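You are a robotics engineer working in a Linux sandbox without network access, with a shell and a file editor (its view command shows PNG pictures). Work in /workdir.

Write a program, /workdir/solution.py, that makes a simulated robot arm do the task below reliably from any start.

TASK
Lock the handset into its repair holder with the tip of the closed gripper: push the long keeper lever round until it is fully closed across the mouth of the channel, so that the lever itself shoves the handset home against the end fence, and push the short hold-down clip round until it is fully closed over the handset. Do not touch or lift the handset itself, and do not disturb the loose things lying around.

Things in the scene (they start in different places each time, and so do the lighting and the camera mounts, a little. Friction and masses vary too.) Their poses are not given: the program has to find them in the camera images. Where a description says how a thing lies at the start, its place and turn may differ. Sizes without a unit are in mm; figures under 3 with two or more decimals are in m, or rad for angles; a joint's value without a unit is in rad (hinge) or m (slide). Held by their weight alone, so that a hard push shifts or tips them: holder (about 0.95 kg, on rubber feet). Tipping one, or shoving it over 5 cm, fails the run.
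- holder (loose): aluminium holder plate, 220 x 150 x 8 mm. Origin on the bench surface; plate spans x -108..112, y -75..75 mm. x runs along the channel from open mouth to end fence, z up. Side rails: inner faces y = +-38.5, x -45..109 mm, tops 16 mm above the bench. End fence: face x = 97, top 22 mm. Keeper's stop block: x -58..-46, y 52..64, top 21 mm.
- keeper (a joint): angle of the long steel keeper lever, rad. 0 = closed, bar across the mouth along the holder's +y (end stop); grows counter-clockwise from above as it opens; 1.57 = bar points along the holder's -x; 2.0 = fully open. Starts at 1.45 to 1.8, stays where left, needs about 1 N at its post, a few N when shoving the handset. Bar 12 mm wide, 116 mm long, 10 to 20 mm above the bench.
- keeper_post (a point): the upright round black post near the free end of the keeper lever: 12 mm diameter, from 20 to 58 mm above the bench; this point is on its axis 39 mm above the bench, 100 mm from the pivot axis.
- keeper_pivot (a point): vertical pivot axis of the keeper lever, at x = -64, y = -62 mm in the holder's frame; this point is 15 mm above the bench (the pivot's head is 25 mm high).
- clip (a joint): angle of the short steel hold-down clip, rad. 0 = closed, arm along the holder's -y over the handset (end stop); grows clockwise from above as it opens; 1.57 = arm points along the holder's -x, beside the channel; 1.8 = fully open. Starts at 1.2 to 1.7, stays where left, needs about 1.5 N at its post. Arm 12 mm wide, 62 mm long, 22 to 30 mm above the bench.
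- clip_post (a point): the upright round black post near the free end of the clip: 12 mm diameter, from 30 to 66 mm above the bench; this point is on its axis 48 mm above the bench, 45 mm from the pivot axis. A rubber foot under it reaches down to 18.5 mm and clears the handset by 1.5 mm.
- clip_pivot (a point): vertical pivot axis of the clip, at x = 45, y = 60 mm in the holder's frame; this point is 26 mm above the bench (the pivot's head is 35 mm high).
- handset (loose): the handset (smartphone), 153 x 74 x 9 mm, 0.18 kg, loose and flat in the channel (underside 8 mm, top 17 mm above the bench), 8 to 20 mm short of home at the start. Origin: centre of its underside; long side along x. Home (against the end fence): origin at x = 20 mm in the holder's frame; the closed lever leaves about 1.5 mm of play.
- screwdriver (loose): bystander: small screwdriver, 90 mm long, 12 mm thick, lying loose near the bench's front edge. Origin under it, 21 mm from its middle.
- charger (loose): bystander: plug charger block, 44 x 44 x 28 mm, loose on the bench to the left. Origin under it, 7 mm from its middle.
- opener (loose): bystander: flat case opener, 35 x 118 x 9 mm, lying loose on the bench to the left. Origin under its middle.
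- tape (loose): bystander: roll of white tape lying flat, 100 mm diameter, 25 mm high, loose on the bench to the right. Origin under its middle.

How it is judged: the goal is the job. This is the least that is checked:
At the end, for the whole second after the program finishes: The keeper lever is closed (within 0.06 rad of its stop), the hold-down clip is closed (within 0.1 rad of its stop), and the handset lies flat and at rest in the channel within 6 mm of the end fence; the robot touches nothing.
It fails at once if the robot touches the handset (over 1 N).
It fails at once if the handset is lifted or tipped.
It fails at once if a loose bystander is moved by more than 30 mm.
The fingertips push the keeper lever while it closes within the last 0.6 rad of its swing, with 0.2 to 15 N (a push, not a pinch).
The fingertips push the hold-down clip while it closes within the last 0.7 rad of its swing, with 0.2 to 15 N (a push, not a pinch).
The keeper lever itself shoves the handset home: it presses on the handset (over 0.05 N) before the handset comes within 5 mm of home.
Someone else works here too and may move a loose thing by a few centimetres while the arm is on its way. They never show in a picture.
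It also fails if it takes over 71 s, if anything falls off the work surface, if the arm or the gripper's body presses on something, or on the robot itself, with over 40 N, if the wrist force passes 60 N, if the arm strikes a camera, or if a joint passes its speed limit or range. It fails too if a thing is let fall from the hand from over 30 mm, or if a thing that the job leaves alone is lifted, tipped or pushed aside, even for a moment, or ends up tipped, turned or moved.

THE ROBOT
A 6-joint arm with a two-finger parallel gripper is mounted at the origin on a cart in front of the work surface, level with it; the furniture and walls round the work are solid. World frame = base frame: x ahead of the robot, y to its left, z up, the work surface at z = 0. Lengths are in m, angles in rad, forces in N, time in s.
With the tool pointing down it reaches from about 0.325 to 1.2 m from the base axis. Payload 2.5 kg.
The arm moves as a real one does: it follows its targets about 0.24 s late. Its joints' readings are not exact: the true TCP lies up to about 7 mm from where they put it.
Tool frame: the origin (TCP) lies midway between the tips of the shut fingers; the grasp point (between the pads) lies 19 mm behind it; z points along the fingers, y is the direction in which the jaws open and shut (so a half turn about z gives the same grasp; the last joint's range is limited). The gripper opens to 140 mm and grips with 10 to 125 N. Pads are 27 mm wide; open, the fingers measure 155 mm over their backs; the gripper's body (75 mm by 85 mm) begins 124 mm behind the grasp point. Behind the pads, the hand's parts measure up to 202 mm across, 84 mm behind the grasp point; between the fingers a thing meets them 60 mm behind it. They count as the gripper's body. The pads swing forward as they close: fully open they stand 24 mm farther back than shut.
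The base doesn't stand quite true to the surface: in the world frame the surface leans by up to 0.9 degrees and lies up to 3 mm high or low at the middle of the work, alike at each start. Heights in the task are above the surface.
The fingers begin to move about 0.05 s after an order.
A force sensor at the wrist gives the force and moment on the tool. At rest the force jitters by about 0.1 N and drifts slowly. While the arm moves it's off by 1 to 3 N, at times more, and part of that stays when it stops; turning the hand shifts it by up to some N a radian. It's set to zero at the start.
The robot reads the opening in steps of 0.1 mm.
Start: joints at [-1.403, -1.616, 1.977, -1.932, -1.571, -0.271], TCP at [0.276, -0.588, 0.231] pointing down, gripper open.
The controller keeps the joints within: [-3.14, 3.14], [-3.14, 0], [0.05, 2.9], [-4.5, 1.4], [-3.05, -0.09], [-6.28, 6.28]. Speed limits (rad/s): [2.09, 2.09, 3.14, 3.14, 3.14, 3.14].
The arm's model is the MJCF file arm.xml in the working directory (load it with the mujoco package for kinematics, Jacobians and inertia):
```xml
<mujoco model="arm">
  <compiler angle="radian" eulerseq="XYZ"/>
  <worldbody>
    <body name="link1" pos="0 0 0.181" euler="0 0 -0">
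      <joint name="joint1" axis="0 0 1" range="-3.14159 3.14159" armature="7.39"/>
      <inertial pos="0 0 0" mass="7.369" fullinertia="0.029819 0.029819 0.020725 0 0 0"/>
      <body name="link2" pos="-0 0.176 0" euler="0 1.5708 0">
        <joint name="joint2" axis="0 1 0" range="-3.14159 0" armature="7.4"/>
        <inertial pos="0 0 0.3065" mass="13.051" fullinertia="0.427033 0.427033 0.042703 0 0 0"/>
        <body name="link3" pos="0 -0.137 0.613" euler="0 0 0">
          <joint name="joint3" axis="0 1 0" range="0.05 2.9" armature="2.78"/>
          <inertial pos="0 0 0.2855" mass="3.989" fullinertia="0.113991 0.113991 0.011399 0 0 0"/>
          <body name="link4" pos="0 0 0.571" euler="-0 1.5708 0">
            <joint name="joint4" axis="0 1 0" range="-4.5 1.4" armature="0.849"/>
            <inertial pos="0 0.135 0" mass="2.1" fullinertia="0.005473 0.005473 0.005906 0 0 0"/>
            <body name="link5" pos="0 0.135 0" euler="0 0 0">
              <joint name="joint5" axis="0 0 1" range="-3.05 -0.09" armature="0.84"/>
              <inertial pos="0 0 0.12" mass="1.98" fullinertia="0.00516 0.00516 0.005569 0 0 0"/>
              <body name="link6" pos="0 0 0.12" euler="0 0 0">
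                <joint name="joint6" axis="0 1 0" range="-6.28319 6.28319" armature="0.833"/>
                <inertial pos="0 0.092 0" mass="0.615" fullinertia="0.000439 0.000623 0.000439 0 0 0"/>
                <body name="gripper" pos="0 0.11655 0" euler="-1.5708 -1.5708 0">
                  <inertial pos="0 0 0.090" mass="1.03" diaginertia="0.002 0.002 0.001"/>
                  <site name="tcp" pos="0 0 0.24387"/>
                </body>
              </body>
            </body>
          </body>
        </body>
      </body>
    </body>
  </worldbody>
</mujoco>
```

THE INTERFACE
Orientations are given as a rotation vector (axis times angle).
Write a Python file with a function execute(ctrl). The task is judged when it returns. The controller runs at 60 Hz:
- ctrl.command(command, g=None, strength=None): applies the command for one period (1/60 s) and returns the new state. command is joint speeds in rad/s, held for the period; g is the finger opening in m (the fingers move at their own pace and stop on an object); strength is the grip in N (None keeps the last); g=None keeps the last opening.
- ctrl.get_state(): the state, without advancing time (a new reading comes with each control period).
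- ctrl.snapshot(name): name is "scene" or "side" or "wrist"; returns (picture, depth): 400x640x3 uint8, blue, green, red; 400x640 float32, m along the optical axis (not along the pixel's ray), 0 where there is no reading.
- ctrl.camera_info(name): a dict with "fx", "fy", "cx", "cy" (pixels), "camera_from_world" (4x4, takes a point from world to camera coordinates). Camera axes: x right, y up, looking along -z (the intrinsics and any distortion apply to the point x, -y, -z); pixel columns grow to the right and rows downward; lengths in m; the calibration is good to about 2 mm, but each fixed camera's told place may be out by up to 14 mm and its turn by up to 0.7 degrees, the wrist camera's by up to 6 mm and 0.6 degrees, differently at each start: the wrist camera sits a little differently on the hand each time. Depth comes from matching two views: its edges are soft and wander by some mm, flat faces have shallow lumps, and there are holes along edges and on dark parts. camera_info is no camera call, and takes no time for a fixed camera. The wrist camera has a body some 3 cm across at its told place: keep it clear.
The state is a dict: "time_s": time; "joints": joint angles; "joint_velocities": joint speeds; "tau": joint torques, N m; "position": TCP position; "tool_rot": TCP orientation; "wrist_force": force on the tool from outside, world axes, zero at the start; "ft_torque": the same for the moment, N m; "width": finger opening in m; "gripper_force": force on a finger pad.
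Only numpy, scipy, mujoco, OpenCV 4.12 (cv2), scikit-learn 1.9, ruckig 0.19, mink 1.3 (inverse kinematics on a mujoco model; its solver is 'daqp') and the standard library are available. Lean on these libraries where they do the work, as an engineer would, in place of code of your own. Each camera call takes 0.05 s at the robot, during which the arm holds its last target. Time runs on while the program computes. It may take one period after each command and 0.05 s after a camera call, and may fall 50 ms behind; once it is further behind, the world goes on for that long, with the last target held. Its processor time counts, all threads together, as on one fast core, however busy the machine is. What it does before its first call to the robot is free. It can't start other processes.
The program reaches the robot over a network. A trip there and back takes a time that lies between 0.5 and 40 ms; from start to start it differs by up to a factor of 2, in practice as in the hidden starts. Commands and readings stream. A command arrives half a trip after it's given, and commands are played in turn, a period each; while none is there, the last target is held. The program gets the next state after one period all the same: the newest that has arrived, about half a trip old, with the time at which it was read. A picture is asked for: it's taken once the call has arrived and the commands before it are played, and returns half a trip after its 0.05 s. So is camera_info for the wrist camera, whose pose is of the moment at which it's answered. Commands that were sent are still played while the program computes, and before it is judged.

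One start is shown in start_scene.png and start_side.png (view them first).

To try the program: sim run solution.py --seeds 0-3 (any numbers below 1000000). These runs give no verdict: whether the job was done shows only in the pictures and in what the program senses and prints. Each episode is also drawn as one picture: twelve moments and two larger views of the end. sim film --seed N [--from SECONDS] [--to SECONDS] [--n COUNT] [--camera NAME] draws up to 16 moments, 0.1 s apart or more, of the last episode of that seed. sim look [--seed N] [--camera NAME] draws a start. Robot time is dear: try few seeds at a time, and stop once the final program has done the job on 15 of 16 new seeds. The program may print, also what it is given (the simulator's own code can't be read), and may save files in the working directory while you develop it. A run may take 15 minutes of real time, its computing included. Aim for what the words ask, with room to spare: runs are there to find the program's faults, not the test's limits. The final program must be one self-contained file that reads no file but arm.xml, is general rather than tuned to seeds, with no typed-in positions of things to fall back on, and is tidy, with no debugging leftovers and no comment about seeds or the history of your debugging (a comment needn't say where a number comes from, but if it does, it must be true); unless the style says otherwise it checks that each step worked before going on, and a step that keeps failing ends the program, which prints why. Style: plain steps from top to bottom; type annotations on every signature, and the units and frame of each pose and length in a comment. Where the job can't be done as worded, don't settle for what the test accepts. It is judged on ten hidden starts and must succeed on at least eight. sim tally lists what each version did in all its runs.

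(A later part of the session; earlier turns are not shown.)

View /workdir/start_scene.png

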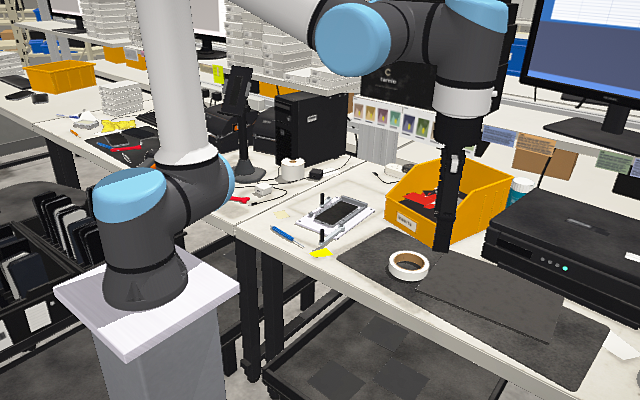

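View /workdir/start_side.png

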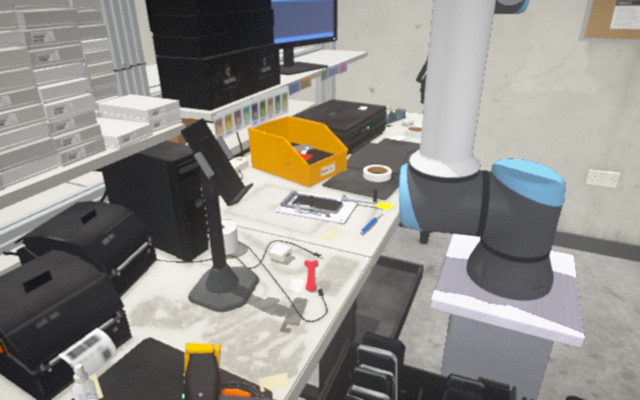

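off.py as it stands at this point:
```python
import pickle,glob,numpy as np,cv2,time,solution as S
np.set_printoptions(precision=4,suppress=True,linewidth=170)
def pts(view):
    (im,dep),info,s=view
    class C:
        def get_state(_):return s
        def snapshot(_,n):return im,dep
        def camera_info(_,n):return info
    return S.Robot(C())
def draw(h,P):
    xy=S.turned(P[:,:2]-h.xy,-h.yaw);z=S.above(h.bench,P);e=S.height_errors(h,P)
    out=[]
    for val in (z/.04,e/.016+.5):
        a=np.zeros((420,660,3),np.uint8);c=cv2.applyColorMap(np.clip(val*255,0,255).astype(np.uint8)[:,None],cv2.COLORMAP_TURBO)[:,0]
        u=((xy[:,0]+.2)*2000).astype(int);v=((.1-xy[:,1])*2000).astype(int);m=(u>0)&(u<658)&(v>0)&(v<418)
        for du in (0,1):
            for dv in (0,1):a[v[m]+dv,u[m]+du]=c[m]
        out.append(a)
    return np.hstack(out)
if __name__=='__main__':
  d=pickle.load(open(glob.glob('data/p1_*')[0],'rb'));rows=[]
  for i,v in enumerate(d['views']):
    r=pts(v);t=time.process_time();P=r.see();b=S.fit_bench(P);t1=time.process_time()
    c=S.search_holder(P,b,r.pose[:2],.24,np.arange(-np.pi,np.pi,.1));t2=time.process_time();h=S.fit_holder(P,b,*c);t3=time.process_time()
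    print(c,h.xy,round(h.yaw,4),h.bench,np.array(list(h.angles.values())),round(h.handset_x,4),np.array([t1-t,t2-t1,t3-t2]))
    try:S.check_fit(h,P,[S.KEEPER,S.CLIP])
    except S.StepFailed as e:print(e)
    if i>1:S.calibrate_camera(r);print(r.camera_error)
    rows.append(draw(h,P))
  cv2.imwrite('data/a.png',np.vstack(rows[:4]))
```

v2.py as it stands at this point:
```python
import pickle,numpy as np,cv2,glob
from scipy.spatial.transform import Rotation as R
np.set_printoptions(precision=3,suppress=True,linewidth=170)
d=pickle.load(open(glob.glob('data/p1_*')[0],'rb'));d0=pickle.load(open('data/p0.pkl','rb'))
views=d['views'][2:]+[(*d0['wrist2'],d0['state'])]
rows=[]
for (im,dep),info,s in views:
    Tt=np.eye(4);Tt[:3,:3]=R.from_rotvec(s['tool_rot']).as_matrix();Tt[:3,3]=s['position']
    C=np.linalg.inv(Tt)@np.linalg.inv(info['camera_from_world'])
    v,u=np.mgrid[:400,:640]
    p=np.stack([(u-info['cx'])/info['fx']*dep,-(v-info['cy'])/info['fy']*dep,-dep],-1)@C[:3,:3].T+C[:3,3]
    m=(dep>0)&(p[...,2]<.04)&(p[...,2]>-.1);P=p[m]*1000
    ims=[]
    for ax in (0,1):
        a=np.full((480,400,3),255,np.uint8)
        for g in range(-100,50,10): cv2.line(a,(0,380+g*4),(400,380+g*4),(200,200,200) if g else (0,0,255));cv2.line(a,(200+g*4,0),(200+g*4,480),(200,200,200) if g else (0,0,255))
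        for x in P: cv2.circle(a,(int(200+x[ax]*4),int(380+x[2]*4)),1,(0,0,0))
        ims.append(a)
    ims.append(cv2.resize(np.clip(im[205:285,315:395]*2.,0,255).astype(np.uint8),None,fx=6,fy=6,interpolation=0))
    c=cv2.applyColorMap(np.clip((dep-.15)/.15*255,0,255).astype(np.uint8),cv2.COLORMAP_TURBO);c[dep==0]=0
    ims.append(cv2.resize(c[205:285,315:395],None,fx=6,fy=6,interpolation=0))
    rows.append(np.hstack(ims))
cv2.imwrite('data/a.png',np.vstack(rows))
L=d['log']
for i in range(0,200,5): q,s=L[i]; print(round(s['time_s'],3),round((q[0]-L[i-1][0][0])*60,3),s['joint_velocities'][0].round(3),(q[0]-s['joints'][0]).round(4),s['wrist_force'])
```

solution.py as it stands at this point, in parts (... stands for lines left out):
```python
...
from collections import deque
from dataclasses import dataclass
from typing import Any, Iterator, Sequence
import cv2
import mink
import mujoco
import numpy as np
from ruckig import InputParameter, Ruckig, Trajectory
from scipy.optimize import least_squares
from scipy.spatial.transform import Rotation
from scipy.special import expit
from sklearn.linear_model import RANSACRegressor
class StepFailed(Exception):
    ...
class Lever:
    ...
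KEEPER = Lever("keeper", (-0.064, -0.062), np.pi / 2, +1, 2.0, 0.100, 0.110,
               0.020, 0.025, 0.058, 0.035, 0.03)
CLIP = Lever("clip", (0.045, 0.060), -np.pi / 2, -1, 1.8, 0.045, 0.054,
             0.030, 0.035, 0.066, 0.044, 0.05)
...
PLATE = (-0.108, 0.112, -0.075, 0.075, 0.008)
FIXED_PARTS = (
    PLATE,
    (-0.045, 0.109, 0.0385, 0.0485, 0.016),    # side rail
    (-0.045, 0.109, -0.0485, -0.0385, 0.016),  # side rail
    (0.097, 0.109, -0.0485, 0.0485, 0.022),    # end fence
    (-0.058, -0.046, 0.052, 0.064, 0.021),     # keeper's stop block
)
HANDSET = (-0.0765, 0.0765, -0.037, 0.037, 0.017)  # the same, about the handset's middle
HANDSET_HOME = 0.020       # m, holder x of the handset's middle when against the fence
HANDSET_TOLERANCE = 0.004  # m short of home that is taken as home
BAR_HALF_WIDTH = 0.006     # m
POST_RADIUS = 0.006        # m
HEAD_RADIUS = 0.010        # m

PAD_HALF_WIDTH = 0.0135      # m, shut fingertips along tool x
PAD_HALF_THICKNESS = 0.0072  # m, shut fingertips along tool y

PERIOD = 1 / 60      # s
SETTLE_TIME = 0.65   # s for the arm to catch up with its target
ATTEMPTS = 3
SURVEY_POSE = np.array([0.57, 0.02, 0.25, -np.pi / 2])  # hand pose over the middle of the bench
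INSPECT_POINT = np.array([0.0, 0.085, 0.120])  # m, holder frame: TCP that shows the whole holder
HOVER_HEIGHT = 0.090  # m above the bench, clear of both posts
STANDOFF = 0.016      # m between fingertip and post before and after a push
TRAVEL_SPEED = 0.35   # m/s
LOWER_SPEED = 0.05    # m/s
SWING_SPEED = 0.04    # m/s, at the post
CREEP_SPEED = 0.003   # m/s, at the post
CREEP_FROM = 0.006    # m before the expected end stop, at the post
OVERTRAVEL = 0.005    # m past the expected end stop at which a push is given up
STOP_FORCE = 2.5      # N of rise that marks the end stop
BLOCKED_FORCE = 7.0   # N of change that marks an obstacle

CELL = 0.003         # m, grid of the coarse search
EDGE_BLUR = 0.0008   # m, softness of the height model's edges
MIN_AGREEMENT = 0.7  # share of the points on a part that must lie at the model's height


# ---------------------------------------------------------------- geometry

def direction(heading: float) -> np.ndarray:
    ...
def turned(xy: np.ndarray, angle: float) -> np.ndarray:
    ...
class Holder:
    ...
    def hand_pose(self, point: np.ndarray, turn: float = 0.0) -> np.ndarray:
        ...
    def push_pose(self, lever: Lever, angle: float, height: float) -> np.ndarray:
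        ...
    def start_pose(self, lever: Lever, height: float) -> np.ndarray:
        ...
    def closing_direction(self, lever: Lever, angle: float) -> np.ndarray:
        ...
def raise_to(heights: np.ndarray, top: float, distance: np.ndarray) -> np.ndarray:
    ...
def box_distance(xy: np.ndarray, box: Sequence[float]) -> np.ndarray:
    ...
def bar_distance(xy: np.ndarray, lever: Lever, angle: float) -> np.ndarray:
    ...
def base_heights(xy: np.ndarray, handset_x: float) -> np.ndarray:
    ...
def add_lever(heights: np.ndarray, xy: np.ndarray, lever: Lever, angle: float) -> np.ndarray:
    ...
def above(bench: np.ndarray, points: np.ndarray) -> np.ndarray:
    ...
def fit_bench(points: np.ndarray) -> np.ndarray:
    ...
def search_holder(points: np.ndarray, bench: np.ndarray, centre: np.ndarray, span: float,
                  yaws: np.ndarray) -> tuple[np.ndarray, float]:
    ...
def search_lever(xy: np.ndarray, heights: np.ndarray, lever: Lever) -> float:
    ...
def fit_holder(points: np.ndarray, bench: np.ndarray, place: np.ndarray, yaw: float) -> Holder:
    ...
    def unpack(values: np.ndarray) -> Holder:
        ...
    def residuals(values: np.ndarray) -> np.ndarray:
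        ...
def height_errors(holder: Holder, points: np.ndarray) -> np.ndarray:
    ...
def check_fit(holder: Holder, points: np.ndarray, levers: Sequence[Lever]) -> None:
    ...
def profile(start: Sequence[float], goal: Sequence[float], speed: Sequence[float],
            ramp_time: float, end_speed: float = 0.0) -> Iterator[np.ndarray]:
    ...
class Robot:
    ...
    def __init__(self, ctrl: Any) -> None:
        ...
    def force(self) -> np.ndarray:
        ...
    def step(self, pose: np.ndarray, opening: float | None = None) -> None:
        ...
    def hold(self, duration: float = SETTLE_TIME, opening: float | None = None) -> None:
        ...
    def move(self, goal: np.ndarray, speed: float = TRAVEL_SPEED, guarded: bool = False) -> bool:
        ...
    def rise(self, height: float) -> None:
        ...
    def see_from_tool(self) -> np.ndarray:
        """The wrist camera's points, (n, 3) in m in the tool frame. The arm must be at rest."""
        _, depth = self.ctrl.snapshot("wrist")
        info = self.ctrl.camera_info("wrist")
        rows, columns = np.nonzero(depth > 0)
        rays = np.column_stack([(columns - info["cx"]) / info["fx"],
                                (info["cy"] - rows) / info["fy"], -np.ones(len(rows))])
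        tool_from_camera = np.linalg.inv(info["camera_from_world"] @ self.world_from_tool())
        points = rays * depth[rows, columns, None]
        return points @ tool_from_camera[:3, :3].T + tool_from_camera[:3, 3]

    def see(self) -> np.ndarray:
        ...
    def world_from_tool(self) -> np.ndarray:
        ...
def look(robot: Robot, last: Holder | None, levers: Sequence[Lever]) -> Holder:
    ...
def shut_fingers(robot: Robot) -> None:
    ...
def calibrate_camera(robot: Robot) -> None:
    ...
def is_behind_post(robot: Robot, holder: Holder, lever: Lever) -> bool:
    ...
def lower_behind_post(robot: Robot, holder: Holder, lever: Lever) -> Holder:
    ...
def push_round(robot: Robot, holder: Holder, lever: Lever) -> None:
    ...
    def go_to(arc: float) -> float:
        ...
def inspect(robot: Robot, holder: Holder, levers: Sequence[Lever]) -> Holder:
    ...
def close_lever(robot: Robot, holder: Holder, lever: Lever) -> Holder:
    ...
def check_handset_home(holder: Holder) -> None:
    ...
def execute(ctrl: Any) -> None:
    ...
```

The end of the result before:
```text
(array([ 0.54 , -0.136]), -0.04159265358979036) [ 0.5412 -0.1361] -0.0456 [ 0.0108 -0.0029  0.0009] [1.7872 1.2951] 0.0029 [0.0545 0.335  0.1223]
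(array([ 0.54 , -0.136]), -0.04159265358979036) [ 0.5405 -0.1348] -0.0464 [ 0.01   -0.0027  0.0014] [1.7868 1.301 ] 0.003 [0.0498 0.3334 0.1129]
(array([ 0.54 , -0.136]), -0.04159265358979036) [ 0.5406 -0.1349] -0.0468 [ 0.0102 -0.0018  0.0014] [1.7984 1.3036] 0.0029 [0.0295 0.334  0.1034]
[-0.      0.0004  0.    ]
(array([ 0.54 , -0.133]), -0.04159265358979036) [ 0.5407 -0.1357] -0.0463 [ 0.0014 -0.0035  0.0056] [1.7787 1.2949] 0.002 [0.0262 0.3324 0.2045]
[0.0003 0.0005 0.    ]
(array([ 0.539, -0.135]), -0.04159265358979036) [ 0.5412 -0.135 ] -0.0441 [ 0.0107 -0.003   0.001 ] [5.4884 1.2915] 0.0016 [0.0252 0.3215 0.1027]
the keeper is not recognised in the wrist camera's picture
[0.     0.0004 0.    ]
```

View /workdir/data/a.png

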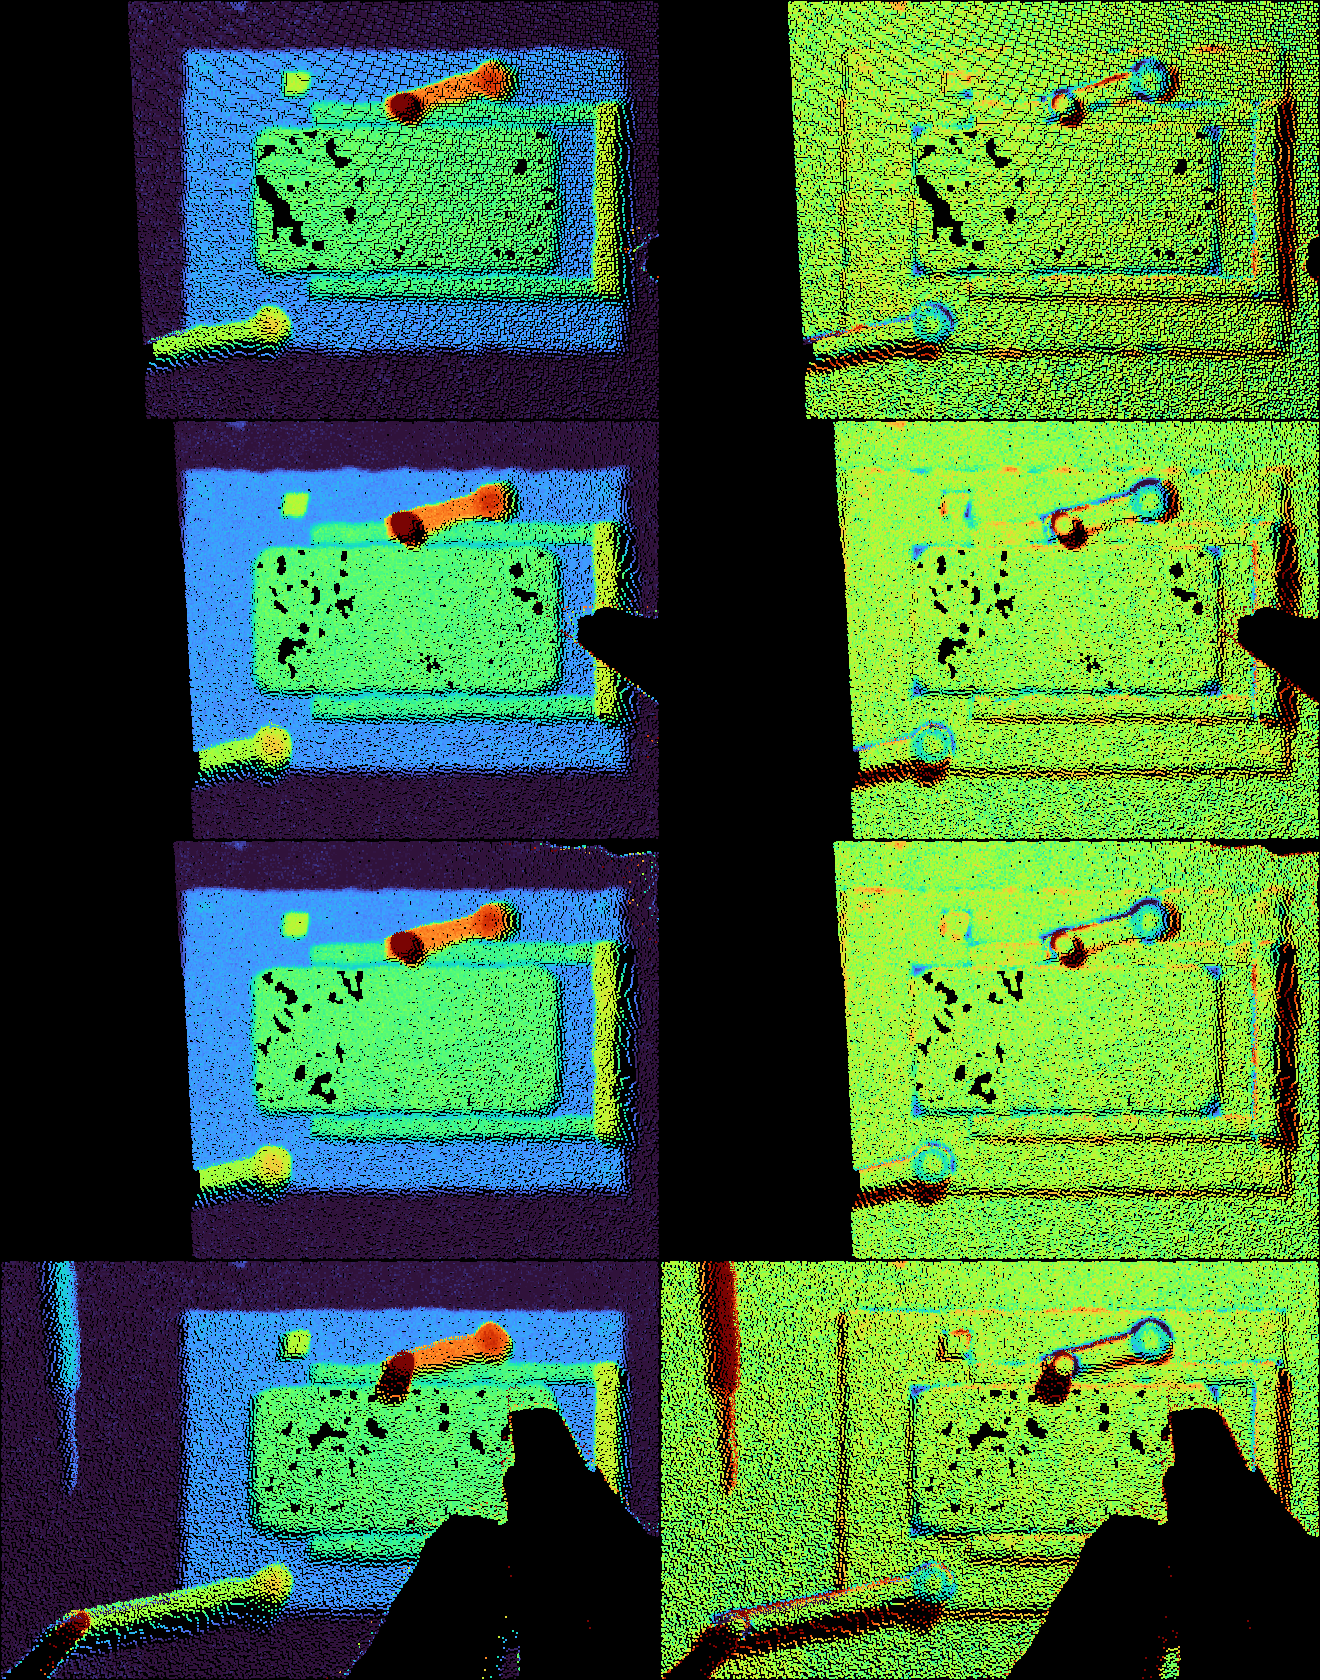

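```bash
cd /workdir; python3 - <<'E'
s=open('solution.py').read()
s=s.replace("HEAD_RADIUS = 0.010 ","HEAD_RADIUS = 0.009 ")
s=s.replace("[0.57, 0.02, 0.25,","[0.57, -0.05, 0.25,").replace("np.array([0.0, 0.085, 0.120])","np.array([-0.02, 0.09, 0.12])")
s=s.replace('''        rows, columns = np.nonzero(depth > 0)
''','''        window = np.ones((3, 3), np.uint8)
        jump = cv2.dilate(depth, window) - cv2.erode(np.where(depth > 0, depth, np.inf), window)
        rows, columns = np.nonzero((depth > 0) & (jump < MAX_DEPTH_JUMP))
''')
s=s.replace('''CELL = 0.003  ''','''MAX_DEPTH_JUMP = 0.007  # m across three pixels; steeper is the smear behind an edge
CELL = 0.003  ''')
open('solution.py','w').write(s)
E
OMP_NUM_THREADS=1 OPENBLAS_NUM_THREADS=1 python3 off.py
cat > dev.py <<'E'
import sys,pickle,time,numpy as np
sys.path.insert(0,'/workdir')
import solution as S
np.set_printoptions(precision=4,suppress=True,linewidth=170)
def execute(ctrl):
    D={'log':[],'views':[],'push':[],'looks':[]}
    class C:
        def get_state(_): return ctrl.get_state()
        def command(_,c,g=None,strength=None):
            s=ctrl.command(c,g=g,strength=strength); D['log'].append(s); return s
        def snapshot(_,n): _.im=ctrl.snapshot(n); return _.im
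        def camera_info(_,n):
            i=ctrl.camera_info(n); D['views'].append((_.im,i,D['log'][-1])); return i
    look,push,cal=S.look,S.push_round,S.calibrate_camera
    def l(r,last,lv):
        n=len(D['views']);h=look(r,last,lv)
        print('t%.1f'%r.state['time_s'],'z%.3f'%r.pose[2],h.xy,'%.3f'%h.yaw,np.array(list(h.angles.values())),'hs %.4f'%h.handset_x,'bz %.4f'%(h.bench@[*h.xy,1]),'n',len(D['views'])-n); return h
    def p(r,h,lv):
        a=len(D['log']);push(r,h,lv);D['push'].append((lv.name,a,len(D['log']),h.xy,h.yaw,r.camera_error))
    def c(r): cal(r);print('cam',r.camera_error)
    S.look,S.push_round,S.calibrate_camera=l,p,c
    try: S.execute(C())
    finally:
        S.look,S.push_round,S.calibrate_camera=look,push,cal
        pickle.dump(D,open('data/r_%d.pkl'%(time.time()*10),'wb'))
E
sim run dev.py --seeds 1-2
```

```text
(array([ 0.54 , -0.136]), -0.04159265358979036) [ 0.5411 -0.1359] -0.0458 [ 0.0102 -0.0029  0.0012] [1.7861 1.2874] 0.0029 [0.0543 0.357  0.1112]
(array([ 0.54 , -0.136]), -0.04159265358979036) [ 0.5405 -0.1346] -0.0466 [ 0.0096 -0.0027  0.0016] [1.7825 1.3015] 0.0031 [0.0439 0.364  0.1366]
(array([ 0.54 , -0.136]), -0.04159265358979036) [ 0.5406 -0.1347] -0.0484 [ 0.0098 -0.0019  0.0016] [1.7853 1.3017] 0.0027 [0.0327 0.3554 0.1222]
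[0.0002 0.0001 0.    ]
(array([ 0.54 , -0.136]), -0.04159265358979036) [ 0.5407 -0.1356] -0.0475 [ 0.0014 -0.0022  0.0057] [1.7669 1.3165] 0.0017 [0.0252 0.3593 0.1342]
[0.0005 0.0002 0.    ]
(array([ 0.539, -0.135]), -0.04159265358979036) [ 0.541  -0.1345] -0.0488 [ 0.011  -0.0032  0.0007] [5.3847 1.2806] 0.0017 [0.0237 0.3578 0.317 ]
[0.0003 0.0001 0.    ]
seed 1: ran (36.74 s, 2.99 s of it while the program computed)
  peaks (forces smoothed over 0.04 s; joint_speed as a share of its limit): {'wrist_N': 7.3, 'joint_speed': 0.53}
  printed:
    t2.7 z0.250 [ 0.6765 -0.0817] 0.369 [1.6525 1.24  ] hs 0.0049 bz 0.0061 n 1
    cam [-0.0026 -0.0039  0.    ]
    t7.1 z0.094 [ 0.6713 -0.0838] 0.371 [  1.6461 -85.4566] hs 0.0050 bz 0.0038 n 1
    t8.4 z0.093 [ 0.6713 -0.0838] 0.371 [  1.6435 -89.3404] hs 0.0053 bz 0.0038 n 1
    t11.1 z0.038 [ 0.6716 -0.0836] 0.366 [  1.6423 125.4537] hs 0.0048 bz 0.0037 n 1
    keeper: stop felt at -0.017 rad
    t21.9 z0.124 [ 0.6728 -0.0836] 0.370 [0.0025 1.2143] hs 0.0176 bz 0.0063 n 1
    t24.5 z0.096 [ 0.6734 -0.0828] 0.369 [0.0071 1.208 ] hs 0.0177 bz 0.0064 n 1
    t26.9 z0.050 [ 0.6728 -0.0822] 0.369 [0.0001 1.1824] hs 0.0184 bz 0.0065 n 2
    clip: stop felt at -0.022 rad
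    t35.1 z0.126 [ 0.6733 -0.0836] 0.369 [ 0.0008 -0.0042] hs 0.0180 bz 0.0063 n 1
    Done: keeper 0.001 rad, clip -0.004 rad, handset 2.0 mm from home
seed 2: ran (29.2 s, 2.69 s of it while the program computed)
  peaks (forces smoothed over 0.04 s; joint_speed as a share of its limit): {'wrist_N': 9.87, 'joint_speed': 0.54}
  printed:
    t2.7 z0.250 [ 0.6105 -0.0633] -0.107 [1.5435 1.5537] hs 0.0071 bz 0.0024 n 1
    cam [-0.0044  0.0014  0.    ]
    t6.8 z0.092 [ 0.613  -0.0678] -0.109 [ 1.5532 25.3858] hs 0.0083 bz 0.0019 n 1
    t8.0 z0.091 [ 0.6132 -0.0676] -0.105 [  1.5499 -89.1555] hs 0.0083 bz 0.0018 n 1
    t10.6 z0.036 [ 0.6131 -0.0668] -0.106 [   1.5473 -191.1068] hs 0.0084 bz 0.0019 n 1
    keeper: stop felt at -0.012 rad
    t21.0 z0.122 [ 0.6126 -0.0662] -0.109 [0.0123 1.5591] hs 0.0178 bz 0.0036 n 1
    t23.8 z0.094 [ 0.6145 -0.0647] -0.110 [-0.001   1.5149] hs 0.0158 bz 0.0033 n 1
    Stopped: the clip is not recognised in the wrist camera's picture
seed 1 drawn, picture: /workdir/pics/film_6_1.png
seed 2 drawn, picture: /workdir/pics/film_6_2.png
2 run
```

View /workdir/pics/film_6_1.png

```bash
cd /workdir; cat > an.py <<'E'
import pickle,glob,sys,numpy as np,cv2,solution as S
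from scipy.spatial.transform import Rotation as R
np.set_printoptions(precision=2,suppress=True,linewidth=170)
def plots(files,out):
  rows=[]
  for f in files:
    D=pickle.load(open(f,'rb'));row=[]
    for name,a,b,xy,yaw,ce in D['push'][:2]:
        lv=S.KEEPER if name=='keeper' else S.CLIP;L=D['log'][a:b+25];h=S.Holder(xy,yaw,np.zeros(3),{},0)
        im=np.full((260,900,3),255,np.uint8)
        for g in range(-2,11,2):cv2.line(im,(0,215-g*20),(900,215-g*20),(200,200,200) if g else (0,0,0))
        for t in range(0,900,120):cv2.line(im,(t,0),(t,260),(230,230,230))
        f0=np.mean([s['wrist_force'] for s in L[:8]],0);tr=[]
        for s in L:
            x=R.from_rotvec(s['tool_rot']).apply([1,0,0]);ang=lv.sense*((np.arctan2(x[1],x[0])-yaw+np.pi/2+lv.sense*-1+np.pi)%(2*np.pi)-np.pi+lv.sense)
            F=s['wrist_force']-f0;tr.append([-F@h.closing_direction(lv,ang),F@x,F[2],ang*5])
        tr=np.array(tr)
        for k,c in [(3,(200,0,200)),(2,(255,150,0)),(1,(0,180,0)),(0,(0,0,255))]:
            cv2.polylines(im,[np.c_[np.arange(len(tr))*2,215-tr[:,k]*20].astype(np.int32)],False,c)
        cv2.putText(im,f[-9:-4]+name,(5,15),0,.5,(0,0,0));row.append(im)
    while len(row)<2:row.append(np.zeros((260,900,3),np.uint8))
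    rows.append(np.hstack(row))
  cv2.imwrite(out,np.vstack(rows))
if __name__=='__main__': plots(sorted(glob.glob('data/r_*'))[-int(sys.argv[1]):],'data/f.png')
E
python3 an.py 2; cat > v3.py <<'E'
import off,pickle,glob,numpy as np,cv2,solution as S
rows=[]
fs=sorted(glob.glob('data/r_*'))
for f,idx in ((fs[0],[6,8,9]),(fs[1],[8,9])):
  D=pickle.load(open(f,'rb'));_,_,_,xy,yaw,ce=D['push'][0];print(len(D['views']))
  for i in idx:
    v=D['views'][i];r=off.pts(v);r.camera_error=ce;P=r.see();b=S.fit_bench(P);h=S.fit_holder(P,b,*S.search_holder(P,b,xy,.075,yaw+np.arange(-.48,.49,.06)))
    rows.append(np.hstack([cv2.resize(v[0][0],(672,420)),off.draw(h,P)]))
cv2.imwrite('data/a.png',np.vstack(rows))
E
python3 v3.py
```

View /workdir/data/f.png

View /workdir/data/a.png

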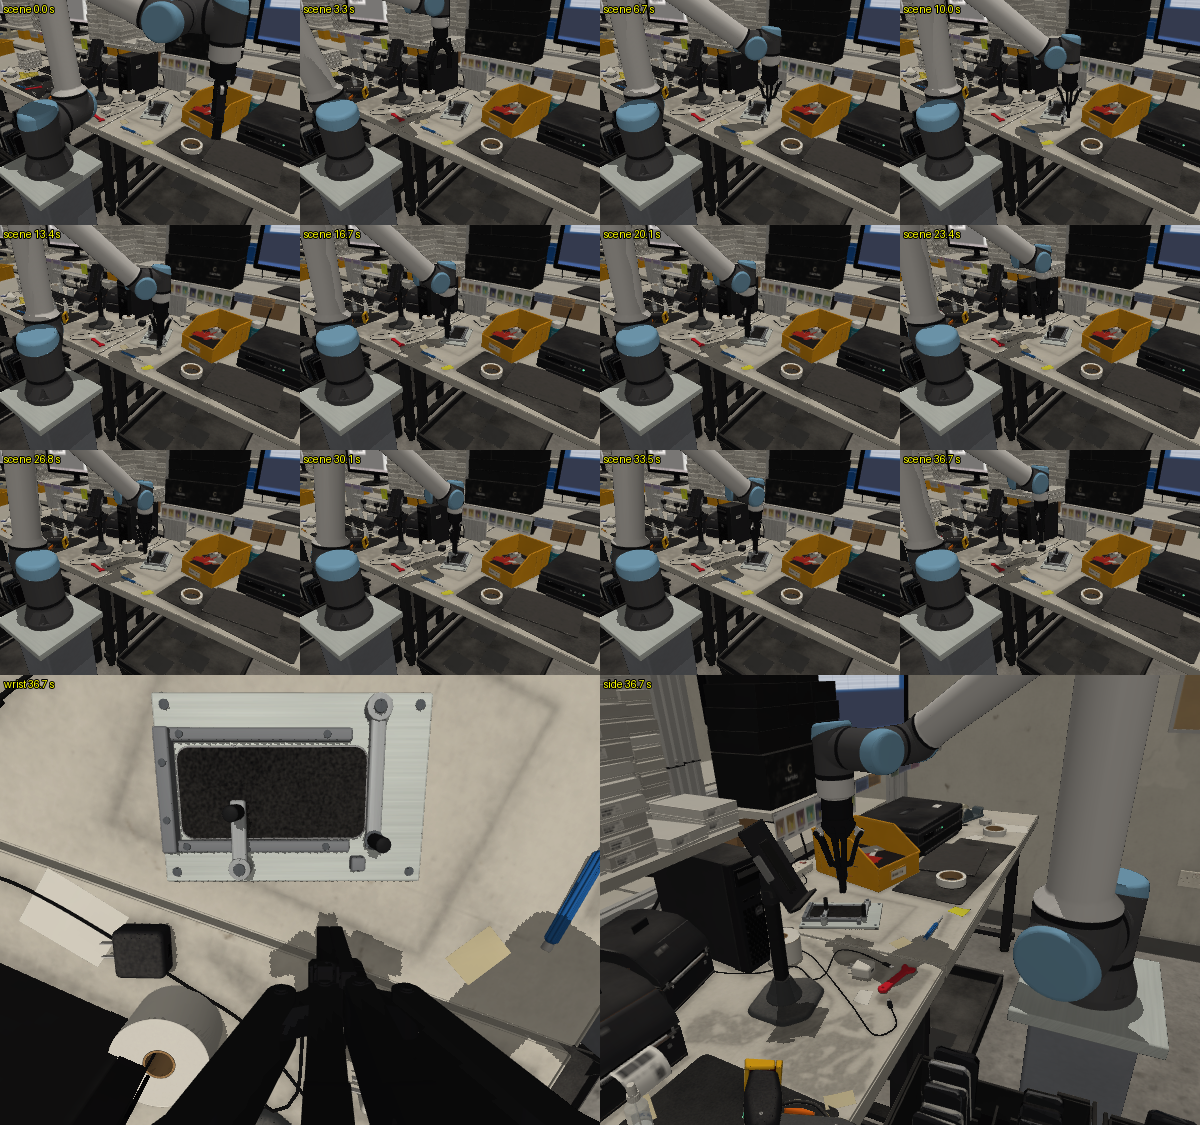

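```text
12
12
```

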